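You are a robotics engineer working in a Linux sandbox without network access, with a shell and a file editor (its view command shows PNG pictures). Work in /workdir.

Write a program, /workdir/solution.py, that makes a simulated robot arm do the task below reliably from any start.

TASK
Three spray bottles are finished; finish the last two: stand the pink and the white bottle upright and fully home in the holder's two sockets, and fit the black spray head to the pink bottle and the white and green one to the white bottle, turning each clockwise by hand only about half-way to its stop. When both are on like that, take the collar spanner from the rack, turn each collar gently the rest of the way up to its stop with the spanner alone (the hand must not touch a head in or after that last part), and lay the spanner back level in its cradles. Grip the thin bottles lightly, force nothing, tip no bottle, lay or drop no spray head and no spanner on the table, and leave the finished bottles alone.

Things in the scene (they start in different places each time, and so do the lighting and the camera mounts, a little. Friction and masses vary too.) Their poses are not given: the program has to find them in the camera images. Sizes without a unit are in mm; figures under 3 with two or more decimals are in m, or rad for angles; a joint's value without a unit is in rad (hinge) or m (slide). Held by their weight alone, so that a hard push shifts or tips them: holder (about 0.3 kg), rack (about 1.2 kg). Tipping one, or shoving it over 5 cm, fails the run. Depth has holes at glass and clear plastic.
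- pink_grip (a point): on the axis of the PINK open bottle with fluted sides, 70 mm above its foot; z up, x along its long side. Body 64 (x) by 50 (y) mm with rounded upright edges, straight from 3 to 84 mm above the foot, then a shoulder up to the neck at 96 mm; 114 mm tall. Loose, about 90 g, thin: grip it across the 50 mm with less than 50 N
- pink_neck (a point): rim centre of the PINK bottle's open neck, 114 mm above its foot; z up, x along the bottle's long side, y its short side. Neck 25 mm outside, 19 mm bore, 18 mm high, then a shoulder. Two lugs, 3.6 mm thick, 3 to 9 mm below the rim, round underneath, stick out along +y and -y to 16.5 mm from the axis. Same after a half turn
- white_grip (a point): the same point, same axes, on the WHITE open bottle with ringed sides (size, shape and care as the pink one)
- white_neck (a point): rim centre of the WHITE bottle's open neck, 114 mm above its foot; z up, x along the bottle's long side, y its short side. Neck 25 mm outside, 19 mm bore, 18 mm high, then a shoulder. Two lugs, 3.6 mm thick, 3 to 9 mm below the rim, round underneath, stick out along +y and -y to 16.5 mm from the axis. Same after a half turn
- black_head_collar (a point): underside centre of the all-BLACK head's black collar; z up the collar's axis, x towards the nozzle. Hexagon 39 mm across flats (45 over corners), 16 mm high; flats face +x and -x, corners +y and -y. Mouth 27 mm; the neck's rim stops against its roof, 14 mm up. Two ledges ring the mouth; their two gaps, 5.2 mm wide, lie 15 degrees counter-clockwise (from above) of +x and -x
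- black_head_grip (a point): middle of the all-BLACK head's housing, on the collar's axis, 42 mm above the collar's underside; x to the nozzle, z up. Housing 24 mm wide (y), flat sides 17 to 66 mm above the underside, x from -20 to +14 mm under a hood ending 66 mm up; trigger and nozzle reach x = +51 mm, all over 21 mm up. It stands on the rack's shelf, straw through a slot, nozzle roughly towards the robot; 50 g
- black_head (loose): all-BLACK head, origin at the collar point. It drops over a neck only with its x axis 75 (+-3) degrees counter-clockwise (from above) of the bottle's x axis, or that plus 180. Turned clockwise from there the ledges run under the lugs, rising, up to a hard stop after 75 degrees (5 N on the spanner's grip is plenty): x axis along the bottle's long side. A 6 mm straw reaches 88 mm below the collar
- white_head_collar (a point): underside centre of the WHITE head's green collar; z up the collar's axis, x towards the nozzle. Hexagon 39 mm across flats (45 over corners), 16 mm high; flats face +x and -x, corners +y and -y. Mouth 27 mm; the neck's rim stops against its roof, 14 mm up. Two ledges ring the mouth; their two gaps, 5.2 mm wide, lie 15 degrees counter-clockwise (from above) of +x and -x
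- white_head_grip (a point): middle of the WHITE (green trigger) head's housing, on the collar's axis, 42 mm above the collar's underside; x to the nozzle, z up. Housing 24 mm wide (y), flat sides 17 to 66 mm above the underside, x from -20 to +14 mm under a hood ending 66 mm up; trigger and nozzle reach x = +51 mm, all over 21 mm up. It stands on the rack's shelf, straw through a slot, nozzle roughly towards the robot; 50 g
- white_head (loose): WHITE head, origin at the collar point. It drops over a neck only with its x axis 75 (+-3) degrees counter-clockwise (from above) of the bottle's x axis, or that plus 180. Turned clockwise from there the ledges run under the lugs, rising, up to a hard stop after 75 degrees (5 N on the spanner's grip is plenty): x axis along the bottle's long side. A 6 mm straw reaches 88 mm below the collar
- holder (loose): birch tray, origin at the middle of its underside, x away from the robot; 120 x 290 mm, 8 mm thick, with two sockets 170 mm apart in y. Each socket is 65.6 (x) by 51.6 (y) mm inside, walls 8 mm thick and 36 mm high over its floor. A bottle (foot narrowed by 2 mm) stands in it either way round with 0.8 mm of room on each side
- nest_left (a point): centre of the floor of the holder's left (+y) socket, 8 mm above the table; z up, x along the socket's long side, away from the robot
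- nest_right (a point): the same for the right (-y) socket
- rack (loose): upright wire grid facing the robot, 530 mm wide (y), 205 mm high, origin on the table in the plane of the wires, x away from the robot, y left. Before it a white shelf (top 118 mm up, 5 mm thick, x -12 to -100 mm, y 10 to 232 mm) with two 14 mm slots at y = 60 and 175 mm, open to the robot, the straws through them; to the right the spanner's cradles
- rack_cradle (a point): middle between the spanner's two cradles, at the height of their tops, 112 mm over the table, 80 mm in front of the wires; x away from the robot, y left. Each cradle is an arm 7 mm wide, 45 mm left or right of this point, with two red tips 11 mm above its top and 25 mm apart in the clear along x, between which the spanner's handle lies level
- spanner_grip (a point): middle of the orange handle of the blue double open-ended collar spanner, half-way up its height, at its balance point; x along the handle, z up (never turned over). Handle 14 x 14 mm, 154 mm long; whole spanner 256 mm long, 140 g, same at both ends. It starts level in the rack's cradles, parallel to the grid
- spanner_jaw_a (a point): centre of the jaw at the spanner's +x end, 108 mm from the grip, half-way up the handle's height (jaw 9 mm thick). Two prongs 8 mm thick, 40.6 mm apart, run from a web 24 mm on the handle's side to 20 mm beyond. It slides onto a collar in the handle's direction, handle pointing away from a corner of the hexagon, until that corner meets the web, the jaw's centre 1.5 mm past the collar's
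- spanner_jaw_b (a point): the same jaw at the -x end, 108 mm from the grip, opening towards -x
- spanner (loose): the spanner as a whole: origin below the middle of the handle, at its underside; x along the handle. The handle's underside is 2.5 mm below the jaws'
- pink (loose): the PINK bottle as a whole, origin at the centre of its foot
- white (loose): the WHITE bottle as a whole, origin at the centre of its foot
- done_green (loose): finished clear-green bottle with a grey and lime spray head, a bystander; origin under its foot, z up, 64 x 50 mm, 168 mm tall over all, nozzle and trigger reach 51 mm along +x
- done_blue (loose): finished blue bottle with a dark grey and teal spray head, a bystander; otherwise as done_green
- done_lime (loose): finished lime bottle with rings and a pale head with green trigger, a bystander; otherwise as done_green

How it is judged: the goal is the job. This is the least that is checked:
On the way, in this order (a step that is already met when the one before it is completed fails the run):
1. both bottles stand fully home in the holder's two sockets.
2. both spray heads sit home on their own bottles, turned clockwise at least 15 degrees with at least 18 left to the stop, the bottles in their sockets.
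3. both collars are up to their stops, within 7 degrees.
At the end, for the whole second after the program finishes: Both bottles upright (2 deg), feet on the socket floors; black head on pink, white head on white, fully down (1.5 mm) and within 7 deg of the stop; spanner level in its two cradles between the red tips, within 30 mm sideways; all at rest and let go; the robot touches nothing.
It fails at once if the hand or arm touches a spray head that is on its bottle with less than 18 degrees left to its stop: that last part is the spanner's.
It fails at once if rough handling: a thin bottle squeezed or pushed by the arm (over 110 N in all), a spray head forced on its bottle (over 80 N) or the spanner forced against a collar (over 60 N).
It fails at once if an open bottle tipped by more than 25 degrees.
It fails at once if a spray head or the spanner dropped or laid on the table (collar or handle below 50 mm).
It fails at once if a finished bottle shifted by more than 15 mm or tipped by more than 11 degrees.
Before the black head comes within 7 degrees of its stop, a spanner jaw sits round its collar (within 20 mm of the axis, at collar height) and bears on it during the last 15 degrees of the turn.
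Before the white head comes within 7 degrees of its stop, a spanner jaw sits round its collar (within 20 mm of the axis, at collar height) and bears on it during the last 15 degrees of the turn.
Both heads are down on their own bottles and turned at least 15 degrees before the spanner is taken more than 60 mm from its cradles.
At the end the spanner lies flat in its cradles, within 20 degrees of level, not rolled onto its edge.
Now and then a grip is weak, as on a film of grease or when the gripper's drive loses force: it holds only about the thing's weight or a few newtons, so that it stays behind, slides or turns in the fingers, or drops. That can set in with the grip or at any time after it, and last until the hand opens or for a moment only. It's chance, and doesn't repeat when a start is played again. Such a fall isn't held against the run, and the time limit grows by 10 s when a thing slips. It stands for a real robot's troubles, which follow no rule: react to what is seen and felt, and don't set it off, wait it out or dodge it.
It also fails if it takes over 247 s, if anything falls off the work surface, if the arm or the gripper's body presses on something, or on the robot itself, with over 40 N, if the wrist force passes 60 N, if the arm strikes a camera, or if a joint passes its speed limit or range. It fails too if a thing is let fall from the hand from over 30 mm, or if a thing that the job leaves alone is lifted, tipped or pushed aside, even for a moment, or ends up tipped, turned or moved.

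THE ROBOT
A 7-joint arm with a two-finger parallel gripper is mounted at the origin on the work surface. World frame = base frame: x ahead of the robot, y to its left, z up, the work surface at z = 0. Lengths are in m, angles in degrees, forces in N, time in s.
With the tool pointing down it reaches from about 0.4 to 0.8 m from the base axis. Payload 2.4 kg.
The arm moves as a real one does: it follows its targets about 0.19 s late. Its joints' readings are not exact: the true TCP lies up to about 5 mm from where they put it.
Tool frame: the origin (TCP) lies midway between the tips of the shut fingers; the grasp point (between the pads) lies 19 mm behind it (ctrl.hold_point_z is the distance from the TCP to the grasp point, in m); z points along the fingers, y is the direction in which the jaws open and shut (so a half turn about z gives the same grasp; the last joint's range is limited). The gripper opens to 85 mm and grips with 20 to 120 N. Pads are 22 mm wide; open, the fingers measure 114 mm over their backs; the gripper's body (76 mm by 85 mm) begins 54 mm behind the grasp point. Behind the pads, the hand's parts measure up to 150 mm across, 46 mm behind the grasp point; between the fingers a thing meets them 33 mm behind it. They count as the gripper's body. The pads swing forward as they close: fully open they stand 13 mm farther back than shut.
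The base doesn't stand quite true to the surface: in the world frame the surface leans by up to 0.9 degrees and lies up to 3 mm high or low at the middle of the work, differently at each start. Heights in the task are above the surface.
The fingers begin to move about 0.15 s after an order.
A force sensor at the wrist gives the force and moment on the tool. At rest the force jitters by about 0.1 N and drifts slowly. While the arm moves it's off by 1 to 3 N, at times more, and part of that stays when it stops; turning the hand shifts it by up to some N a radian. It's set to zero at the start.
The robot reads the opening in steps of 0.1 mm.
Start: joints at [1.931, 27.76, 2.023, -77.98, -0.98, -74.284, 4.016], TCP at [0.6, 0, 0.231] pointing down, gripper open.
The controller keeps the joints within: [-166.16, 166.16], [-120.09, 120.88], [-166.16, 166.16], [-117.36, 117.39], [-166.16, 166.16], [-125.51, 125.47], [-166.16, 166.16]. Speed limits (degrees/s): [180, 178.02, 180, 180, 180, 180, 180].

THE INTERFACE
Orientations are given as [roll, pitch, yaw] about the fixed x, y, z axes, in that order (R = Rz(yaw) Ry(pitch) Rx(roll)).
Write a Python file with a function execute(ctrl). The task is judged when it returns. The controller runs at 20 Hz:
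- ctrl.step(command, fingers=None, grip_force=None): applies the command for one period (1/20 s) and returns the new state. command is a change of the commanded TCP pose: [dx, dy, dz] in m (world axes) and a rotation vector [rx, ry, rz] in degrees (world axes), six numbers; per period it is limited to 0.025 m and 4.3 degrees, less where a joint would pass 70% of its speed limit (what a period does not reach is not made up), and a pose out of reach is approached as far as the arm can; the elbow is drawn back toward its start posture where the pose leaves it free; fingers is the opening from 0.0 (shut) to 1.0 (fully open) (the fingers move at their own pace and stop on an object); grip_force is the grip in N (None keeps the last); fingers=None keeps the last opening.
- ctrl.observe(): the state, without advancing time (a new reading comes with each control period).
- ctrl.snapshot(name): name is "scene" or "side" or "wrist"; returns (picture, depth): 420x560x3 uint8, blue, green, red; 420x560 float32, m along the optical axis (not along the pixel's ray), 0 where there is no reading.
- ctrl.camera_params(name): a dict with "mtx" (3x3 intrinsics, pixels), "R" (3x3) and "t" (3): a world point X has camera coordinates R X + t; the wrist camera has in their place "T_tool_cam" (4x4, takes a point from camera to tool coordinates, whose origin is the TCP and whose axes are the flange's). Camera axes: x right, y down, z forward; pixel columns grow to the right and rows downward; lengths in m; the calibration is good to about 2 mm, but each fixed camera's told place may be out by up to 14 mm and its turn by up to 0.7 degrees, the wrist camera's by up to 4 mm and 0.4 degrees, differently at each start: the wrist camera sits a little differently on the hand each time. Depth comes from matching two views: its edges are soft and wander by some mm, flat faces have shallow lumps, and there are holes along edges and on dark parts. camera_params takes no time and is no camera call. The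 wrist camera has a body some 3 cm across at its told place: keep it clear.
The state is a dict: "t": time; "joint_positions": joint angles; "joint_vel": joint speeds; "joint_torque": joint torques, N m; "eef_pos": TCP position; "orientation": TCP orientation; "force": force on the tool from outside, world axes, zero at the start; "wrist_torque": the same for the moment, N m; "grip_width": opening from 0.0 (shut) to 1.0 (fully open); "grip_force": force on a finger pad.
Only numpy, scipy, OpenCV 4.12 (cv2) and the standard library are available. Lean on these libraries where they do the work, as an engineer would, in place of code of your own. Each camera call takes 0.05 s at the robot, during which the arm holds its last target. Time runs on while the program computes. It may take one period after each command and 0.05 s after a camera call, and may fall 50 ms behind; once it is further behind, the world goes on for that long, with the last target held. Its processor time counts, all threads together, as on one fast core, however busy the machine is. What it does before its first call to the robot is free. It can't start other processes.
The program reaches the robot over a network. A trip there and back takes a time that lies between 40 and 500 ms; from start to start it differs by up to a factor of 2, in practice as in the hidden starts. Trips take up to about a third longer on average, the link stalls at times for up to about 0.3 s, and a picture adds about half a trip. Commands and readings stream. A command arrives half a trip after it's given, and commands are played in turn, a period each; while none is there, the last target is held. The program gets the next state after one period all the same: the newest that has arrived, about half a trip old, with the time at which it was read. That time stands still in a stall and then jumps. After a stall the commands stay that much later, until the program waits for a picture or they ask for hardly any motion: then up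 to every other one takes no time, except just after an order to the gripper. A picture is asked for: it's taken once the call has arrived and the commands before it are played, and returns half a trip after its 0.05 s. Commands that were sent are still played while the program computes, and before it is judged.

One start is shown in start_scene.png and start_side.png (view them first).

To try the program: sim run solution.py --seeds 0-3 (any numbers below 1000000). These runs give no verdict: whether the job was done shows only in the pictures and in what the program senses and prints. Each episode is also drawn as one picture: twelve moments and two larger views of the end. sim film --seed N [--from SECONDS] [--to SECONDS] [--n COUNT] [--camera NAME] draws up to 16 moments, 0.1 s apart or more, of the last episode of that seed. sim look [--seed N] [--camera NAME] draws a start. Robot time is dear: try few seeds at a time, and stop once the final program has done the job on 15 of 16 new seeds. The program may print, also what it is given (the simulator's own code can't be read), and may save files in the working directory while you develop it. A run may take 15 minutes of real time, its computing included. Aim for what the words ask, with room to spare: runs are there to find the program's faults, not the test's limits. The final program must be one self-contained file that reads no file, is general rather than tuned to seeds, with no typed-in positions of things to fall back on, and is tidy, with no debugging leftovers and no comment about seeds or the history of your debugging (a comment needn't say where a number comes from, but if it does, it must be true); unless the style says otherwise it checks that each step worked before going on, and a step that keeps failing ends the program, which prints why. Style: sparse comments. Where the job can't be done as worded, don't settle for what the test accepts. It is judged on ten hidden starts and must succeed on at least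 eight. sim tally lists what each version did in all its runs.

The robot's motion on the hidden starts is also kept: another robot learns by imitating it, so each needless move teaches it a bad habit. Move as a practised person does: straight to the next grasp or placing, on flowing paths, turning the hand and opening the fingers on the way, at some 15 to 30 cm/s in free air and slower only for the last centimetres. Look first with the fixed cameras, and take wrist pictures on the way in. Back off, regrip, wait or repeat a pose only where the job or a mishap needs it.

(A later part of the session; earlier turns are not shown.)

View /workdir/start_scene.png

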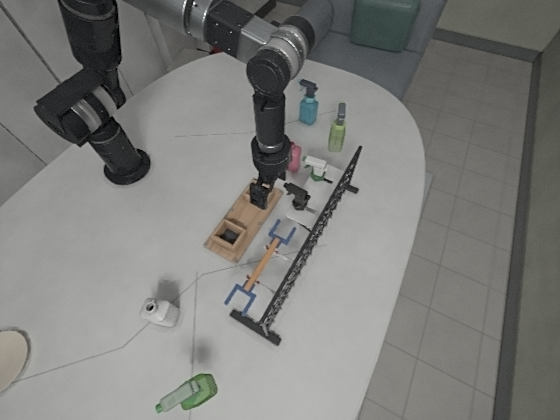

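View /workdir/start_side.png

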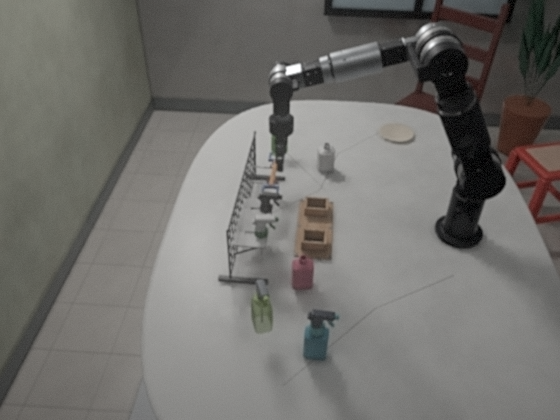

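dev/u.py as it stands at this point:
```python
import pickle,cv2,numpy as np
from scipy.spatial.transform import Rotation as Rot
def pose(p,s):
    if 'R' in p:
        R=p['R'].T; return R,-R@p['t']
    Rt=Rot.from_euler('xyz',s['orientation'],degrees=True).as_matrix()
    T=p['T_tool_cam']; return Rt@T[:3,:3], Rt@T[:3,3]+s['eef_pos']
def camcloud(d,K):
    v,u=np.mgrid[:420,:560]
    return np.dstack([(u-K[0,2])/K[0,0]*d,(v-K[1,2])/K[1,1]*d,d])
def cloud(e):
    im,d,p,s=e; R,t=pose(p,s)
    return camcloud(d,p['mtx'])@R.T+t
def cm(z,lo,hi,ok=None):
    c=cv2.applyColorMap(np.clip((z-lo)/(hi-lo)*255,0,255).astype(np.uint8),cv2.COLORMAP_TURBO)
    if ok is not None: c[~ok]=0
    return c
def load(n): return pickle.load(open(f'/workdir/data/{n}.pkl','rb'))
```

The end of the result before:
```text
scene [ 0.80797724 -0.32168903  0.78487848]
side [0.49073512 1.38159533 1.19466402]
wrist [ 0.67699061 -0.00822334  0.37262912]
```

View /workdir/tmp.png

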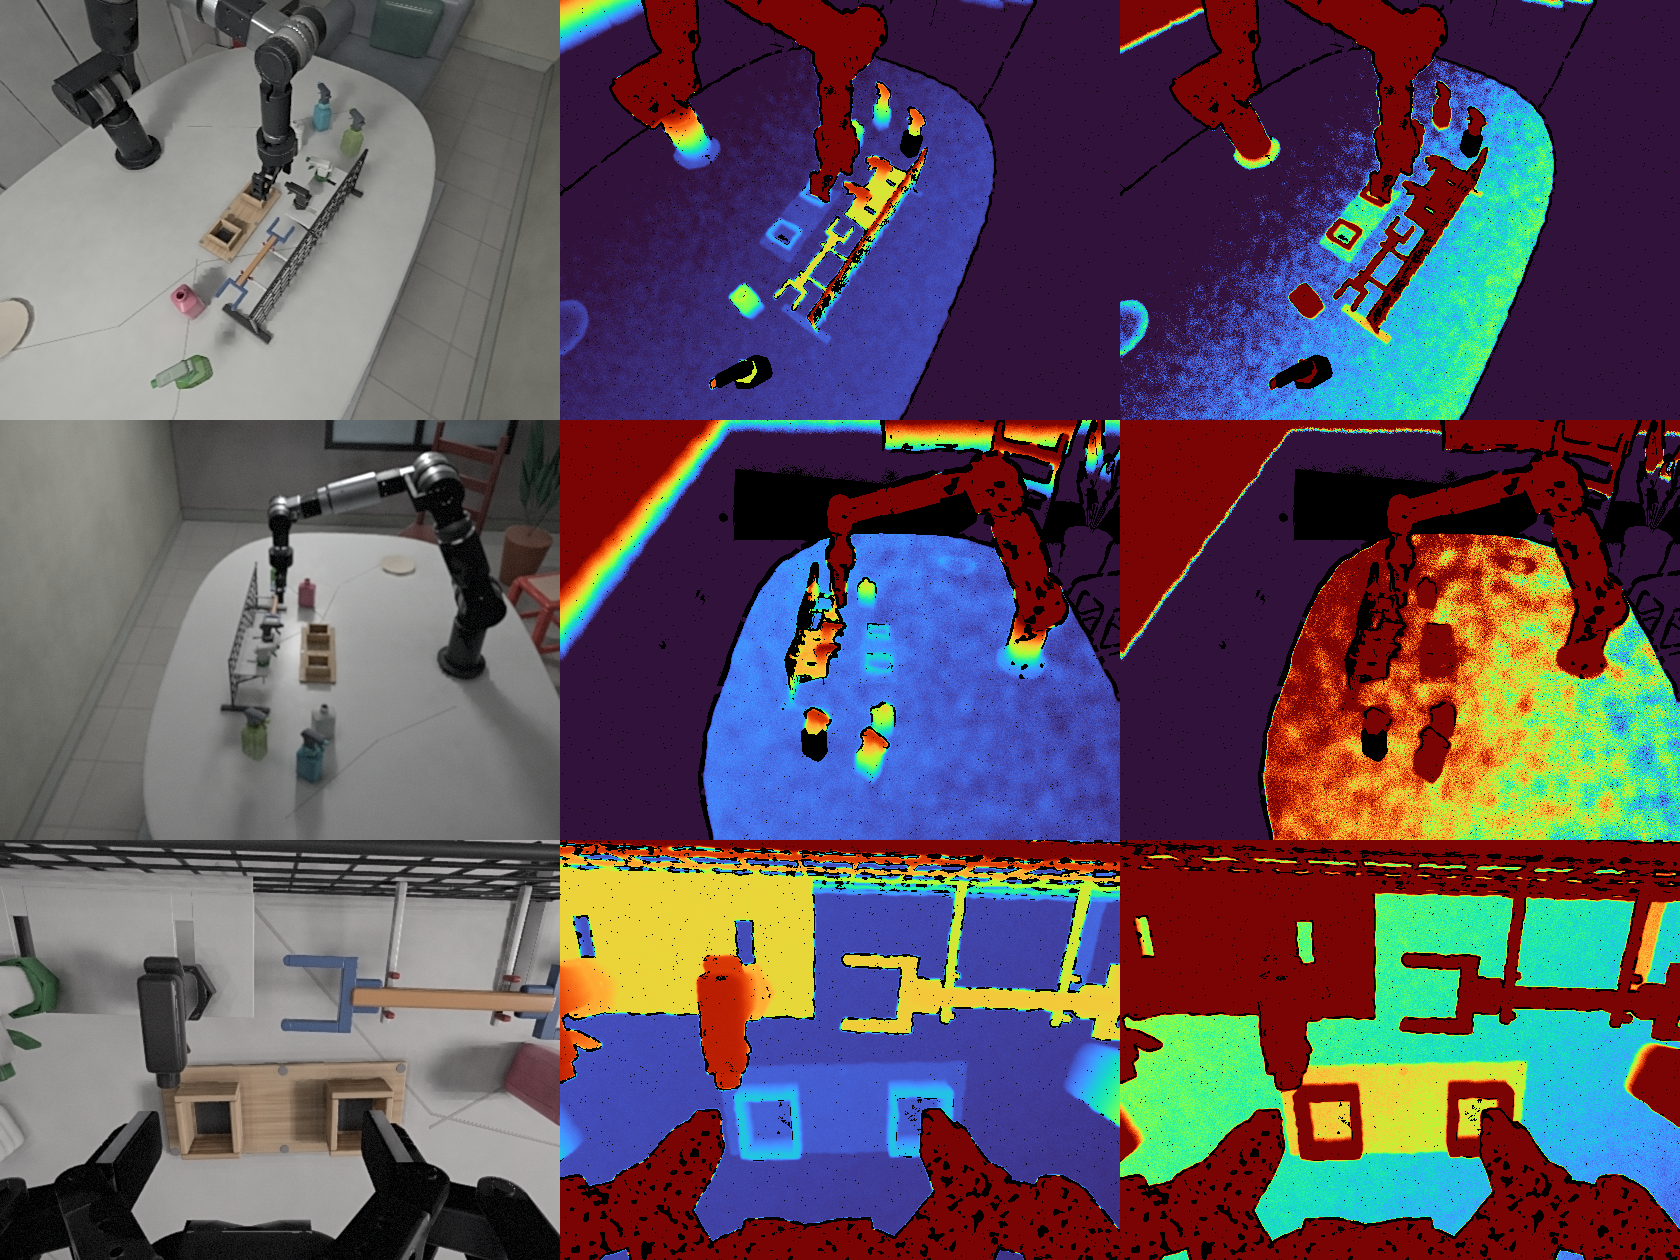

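```bash
cd /workdir; python3 - <<'E'
import sys;sys.path.insert(0,'dev')
from u import *
tiles=[]
for i in range(12):
    D=load(f's{i}')
    img=np.zeros((400,600,3),np.uint8)
    Ps=[];Cs=[]
    for n in ('side','scene','wrist'):
        P=cloud(D[n]); ok=(D[n][1]>0)&(P[...,2]<0.215)&(P[...,2]>-0.04)
        if n=='side': ok&=(P[...,2]>0.05)&(P[...,1]>0.15)
        Ps.append(P[ok]);Cs.append(D[n][0][ok])
    P=np.vstack(Ps);C=np.vstack(Cs);o=np.argsort(P[:,2]);P=P[o];C=C[o]
    r=((0.95-P[:,0])/0.002).astype(int);c=((0.6-P[:,1])/0.002).astype(int)
    k=(r>=0)&(r<399)&(c>=0)&(c<599)
    for a in (0,1):
        for b in (0,1): img[r[k]+a,c[k]+b]=C[k]
    for x in np.arange(0.2,0.95,0.1): cv2.line(img,(0,int((0.95-x)/.002)),(599,int((0.95-x)/.002)),(0,255,255),1);cv2.putText(img,'%.1f'%x,(0,int((0.95-x)/.002)),0,.4,(0,0,255))
    for y in np.arange(-0.5,0.55,0.1): cv2.line(img,(int((0.6-y)/.002),380),(int((0.6-y)/.002),399),(0,255,255),1)
    tiles.append(img)
cv2.imwrite('tmp.png',np.vstack([np.hstack(tiles[i*3:i*3+3]) for i in range(4)]))
cv2.imwrite('tmp2.png',cv2.resize(load('s2')['wrist'][0],None,fx=3,fy=3,interpolation=cv2.INTER_CUBIC))
E
```

View /workdir/tmp.png

View /workdir/tmp2.png

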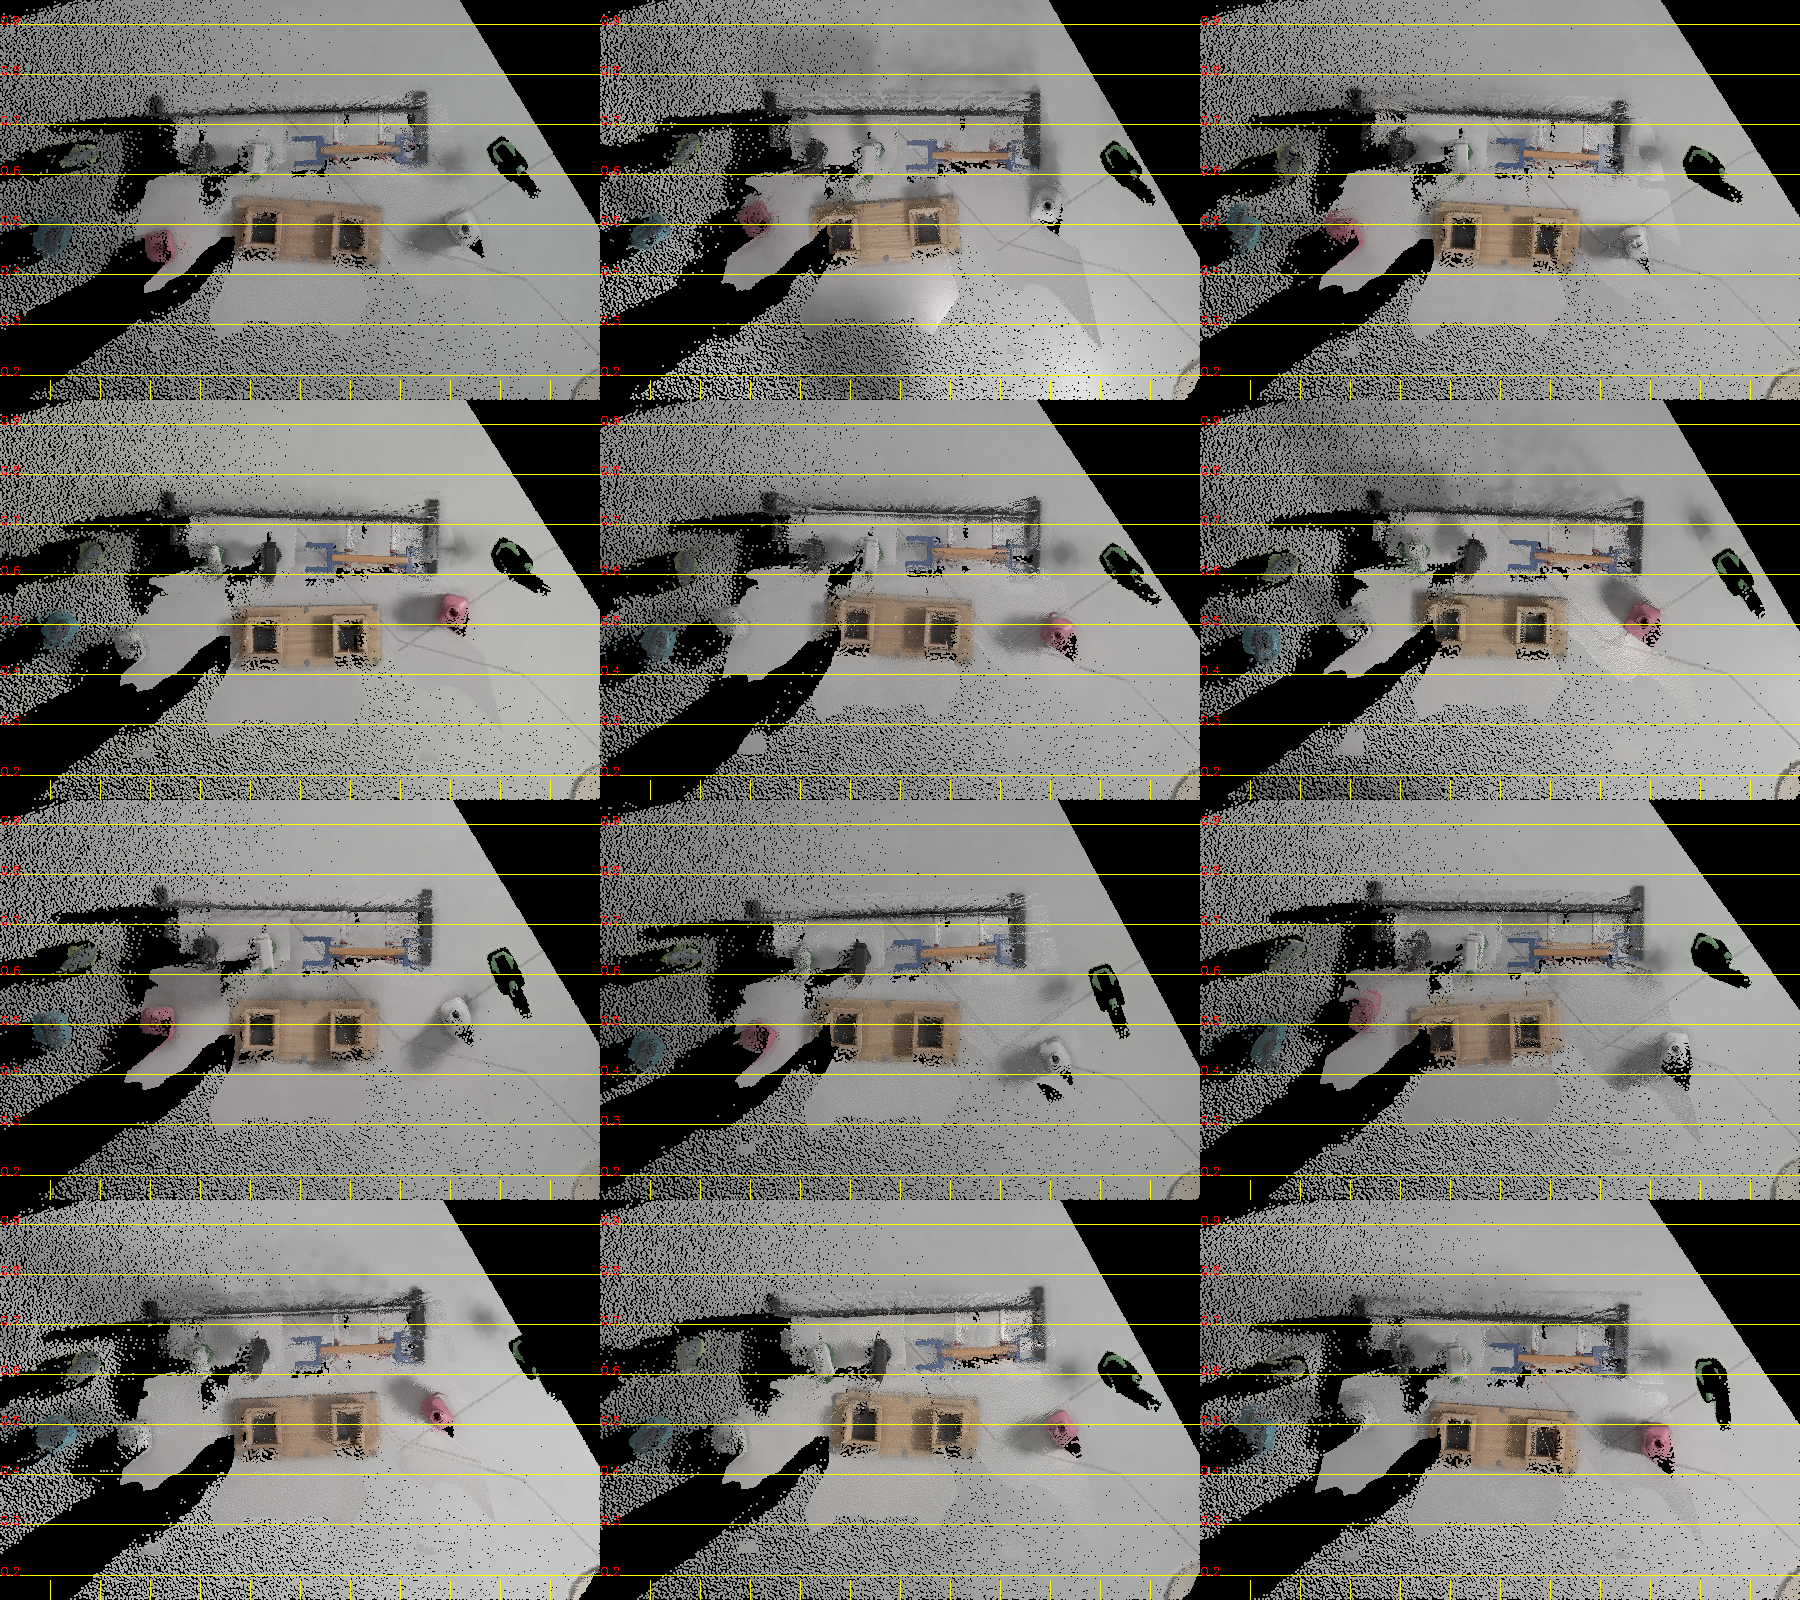

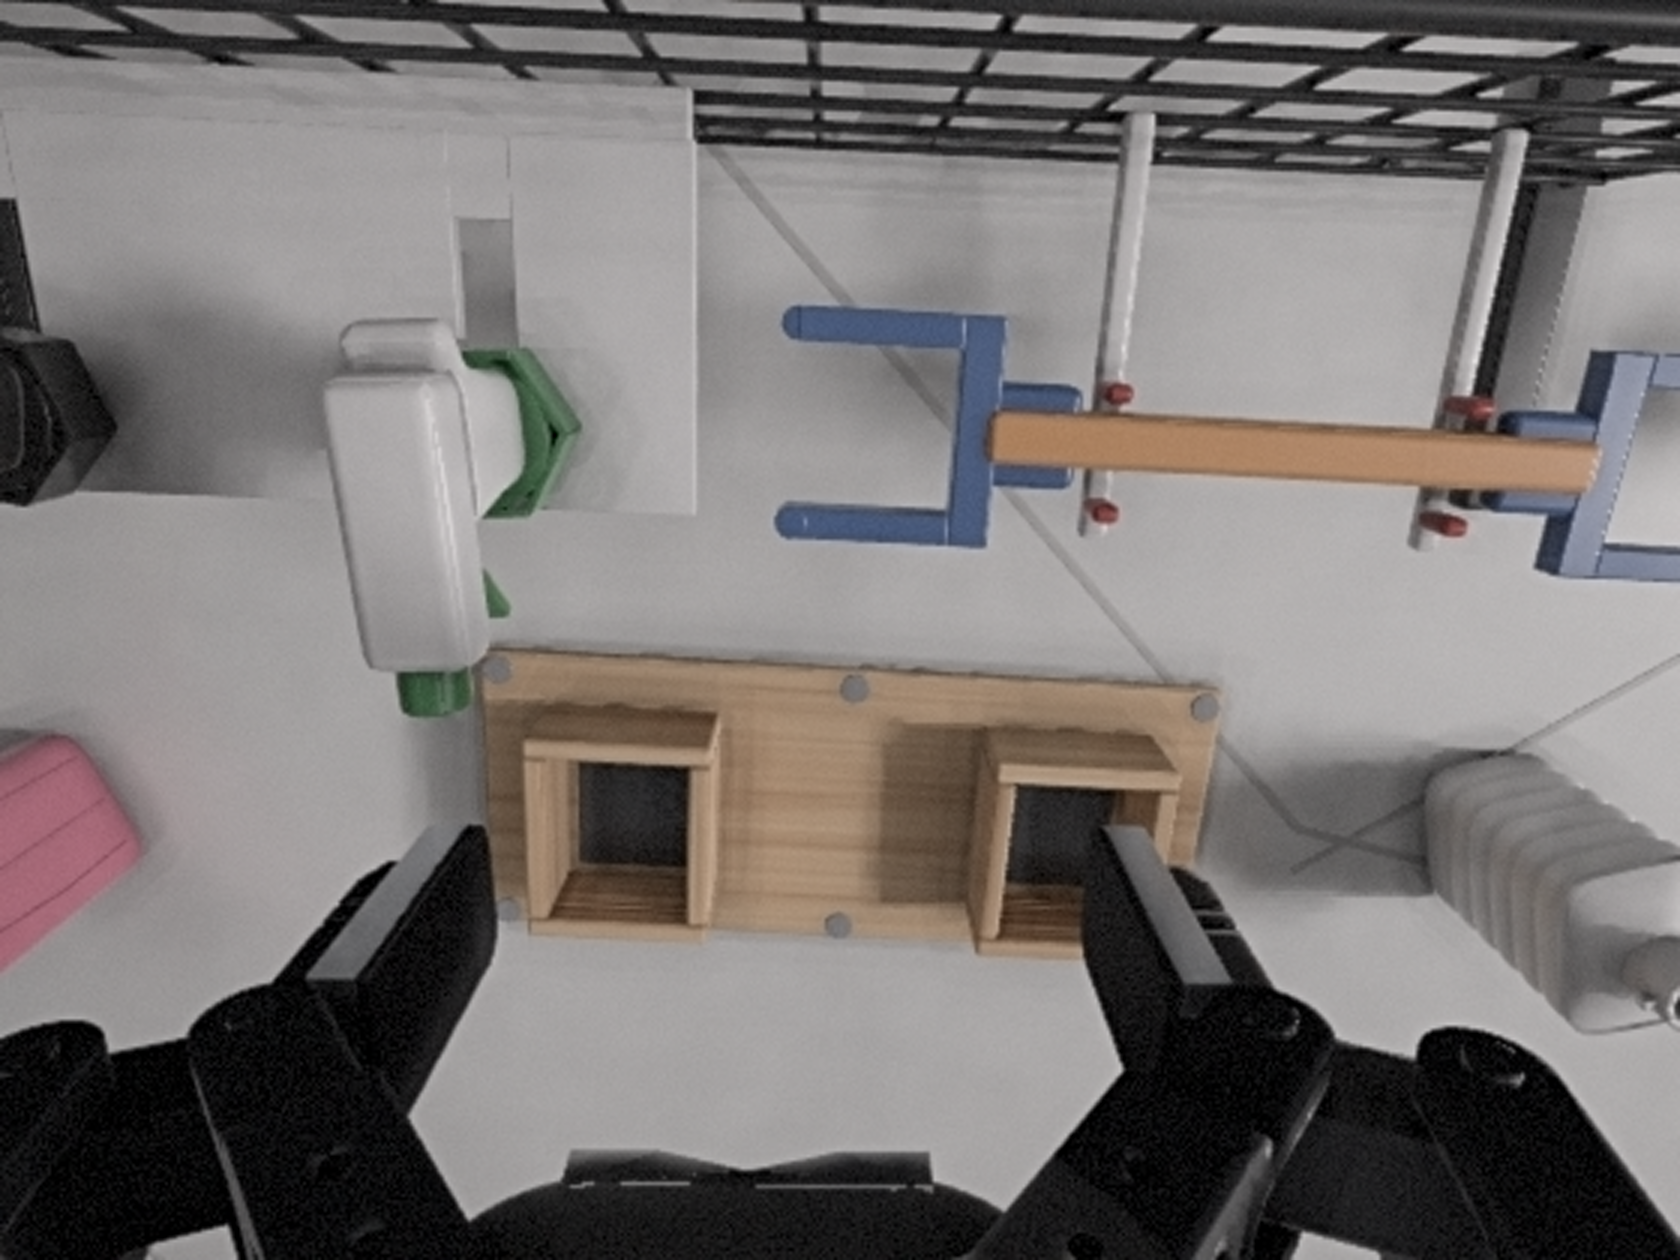

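```bash
cd /workdir; cat > dev/cal.py <<'E'
import numpy as np, pickle, time, os
from scipy.spatial.transform import Rotation as Rot
def down(yaw,pitch=0,roll=0): return Rot.from_euler('xyz',[180+roll,pitch,yaw],degrees=True)
def execute(ctrl):
    s=ctrl.observe(); cur=[np.array(s['eef_pos']),Rot.from_euler('xyz',s['orientation'],degrees=True)]
    log=[];shots=[]
    def st(p,R,**k):
        s=ctrl.step(np.r_[p-cur[0],(R*cur[1].inv()).as_rotvec(degrees=True)],**k); cur[0]=p;cur[1]=R
        log.append((p,R.as_matrix(),s)); return s
    def go(p,R,wait=12,**k):
        p=np.array(p,float);p0,R0=cur; rv=(R*R0.inv()).as_rotvec()
        n=int(max(np.linalg.norm(p-p0)/0.15,np.degrees(np.linalg.norm(rv))/40,0.4)*20)+1
        for i in range(1,n+1):
            u=i/n;u=u*u*(3-2*u); st(p0+(p-p0)*u,Rot.from_rotvec(rv*u)*R0,**k)
        for i in range(wait): st(p,R)
    def shot(tag):
        a=ctrl.observe();im,d=ctrl.snapshot('wrist'); s=ctrl.observe(); shots.append((tag,(im,d,ctrl.camera_params('wrist'),s),a))
    shot('start')
    for y in (0,-45,-90,-135,-90,0,45,90,135):
        go([.49,0,.20],down(y)); shot('yaw%d'%y)
    for p in ([.49,0,.12],[.49,0,.32],[.49,.12,.22],[.49,-.12,.22],[.40,0,.22],[.56,0,.25]):
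        go(p,down(0)); shot('p%s'%p)
    go([.49,0,.22],down(0,15)); shot('pitch15')
    go([.49,0,.22],down(0,0,15)); shot('roll15')
    go([.48,.28,.20],down(0),wait=0); shot('botL_moving'); go(cur[0],cur[1]);shot('botL')
    go([.63,.17,.25],down(0)); shot('headL')
    go([.63,.06,.25],down(0),fingers=0.5); shot('headR')
    go([.63,-.13,.22],down(90),fingers=0.4); shot('span')
    go([.46,-.28,.20],down(0),fingers=1); shot('botR')
    go([.40,-.15,.22],down(60),fingers=0.165); shot('spR')
    go([.41,.19,.22],down(-55),fingers=0.0); shot('spL')
    k=int(shots[0][1][0].sum())
    pickle.dump((log,shots),open('data/c_%d.pkl'%k,'wb')); print('saved',k)
E
time sim run dev/cal.py --seeds 2-3 | tee dev/o.txt;python3 - <<'E'
import re,os
t=open('dev/o.txt').read()
for s,k in re.findall(r'seed (\d+):.*?saved (\d+)',t,re.S): os.rename(f'data/c_{k}.pkl',f'data/c{s}.pkl')
import sys;sys.path.insert(0,'dev')
from u import *
log,shots=load('c2')
ims=[]
for tag,e,a in shots:
    im=e[0].copy();cv2.putText(im,tag,(5,20),0,.7,(0,0,255),2);ims.append(im)
while len(ims)%4: ims.append(ims[0]*0)
g=np.vstack([np.hstack(ims[i:i+4]) for i in range(0,len(ims),4)])
cv2.imwrite('tmp.png',g[:1680]);cv2.imwrite('tmp2.png',g[1680:])
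E
python3 -c "import matplotlib"
```

View /workdir/tmp.png

View /workdir/tmp2.png

```text
seed 2: ran (56.69 s, 0.05 s of it while the program computed)
  peaks (forces smoothed over 0.04 s; joint_speed as a share of its limit): {'wrist_N': 0.95, 'joint_speed': 0.45}
  printed:
    saved 83229026
seed 3: ran (55.4 s, 0.11 s of it while the program computed)
  peaks (forces smoothed over 0.04 s; joint_speed as a share of its limit): {'wrist_N': 0.77, 'joint_speed': 0.45}
  printed:
    saved 76556065
seed 2 drawn, picture: /workdir/pics/film_14_2.png
seed 3 drawn, picture: /workdir/pics/film_14_3.png
2 run

real	0m52.276s
user	0m0.030s
sys	0m0.004s
Traceback (most recent call last):
  File "<string>", line 1, in <module>
    import matplotlib
ModuleNotFoundError: No module named 'matplotlib'
```

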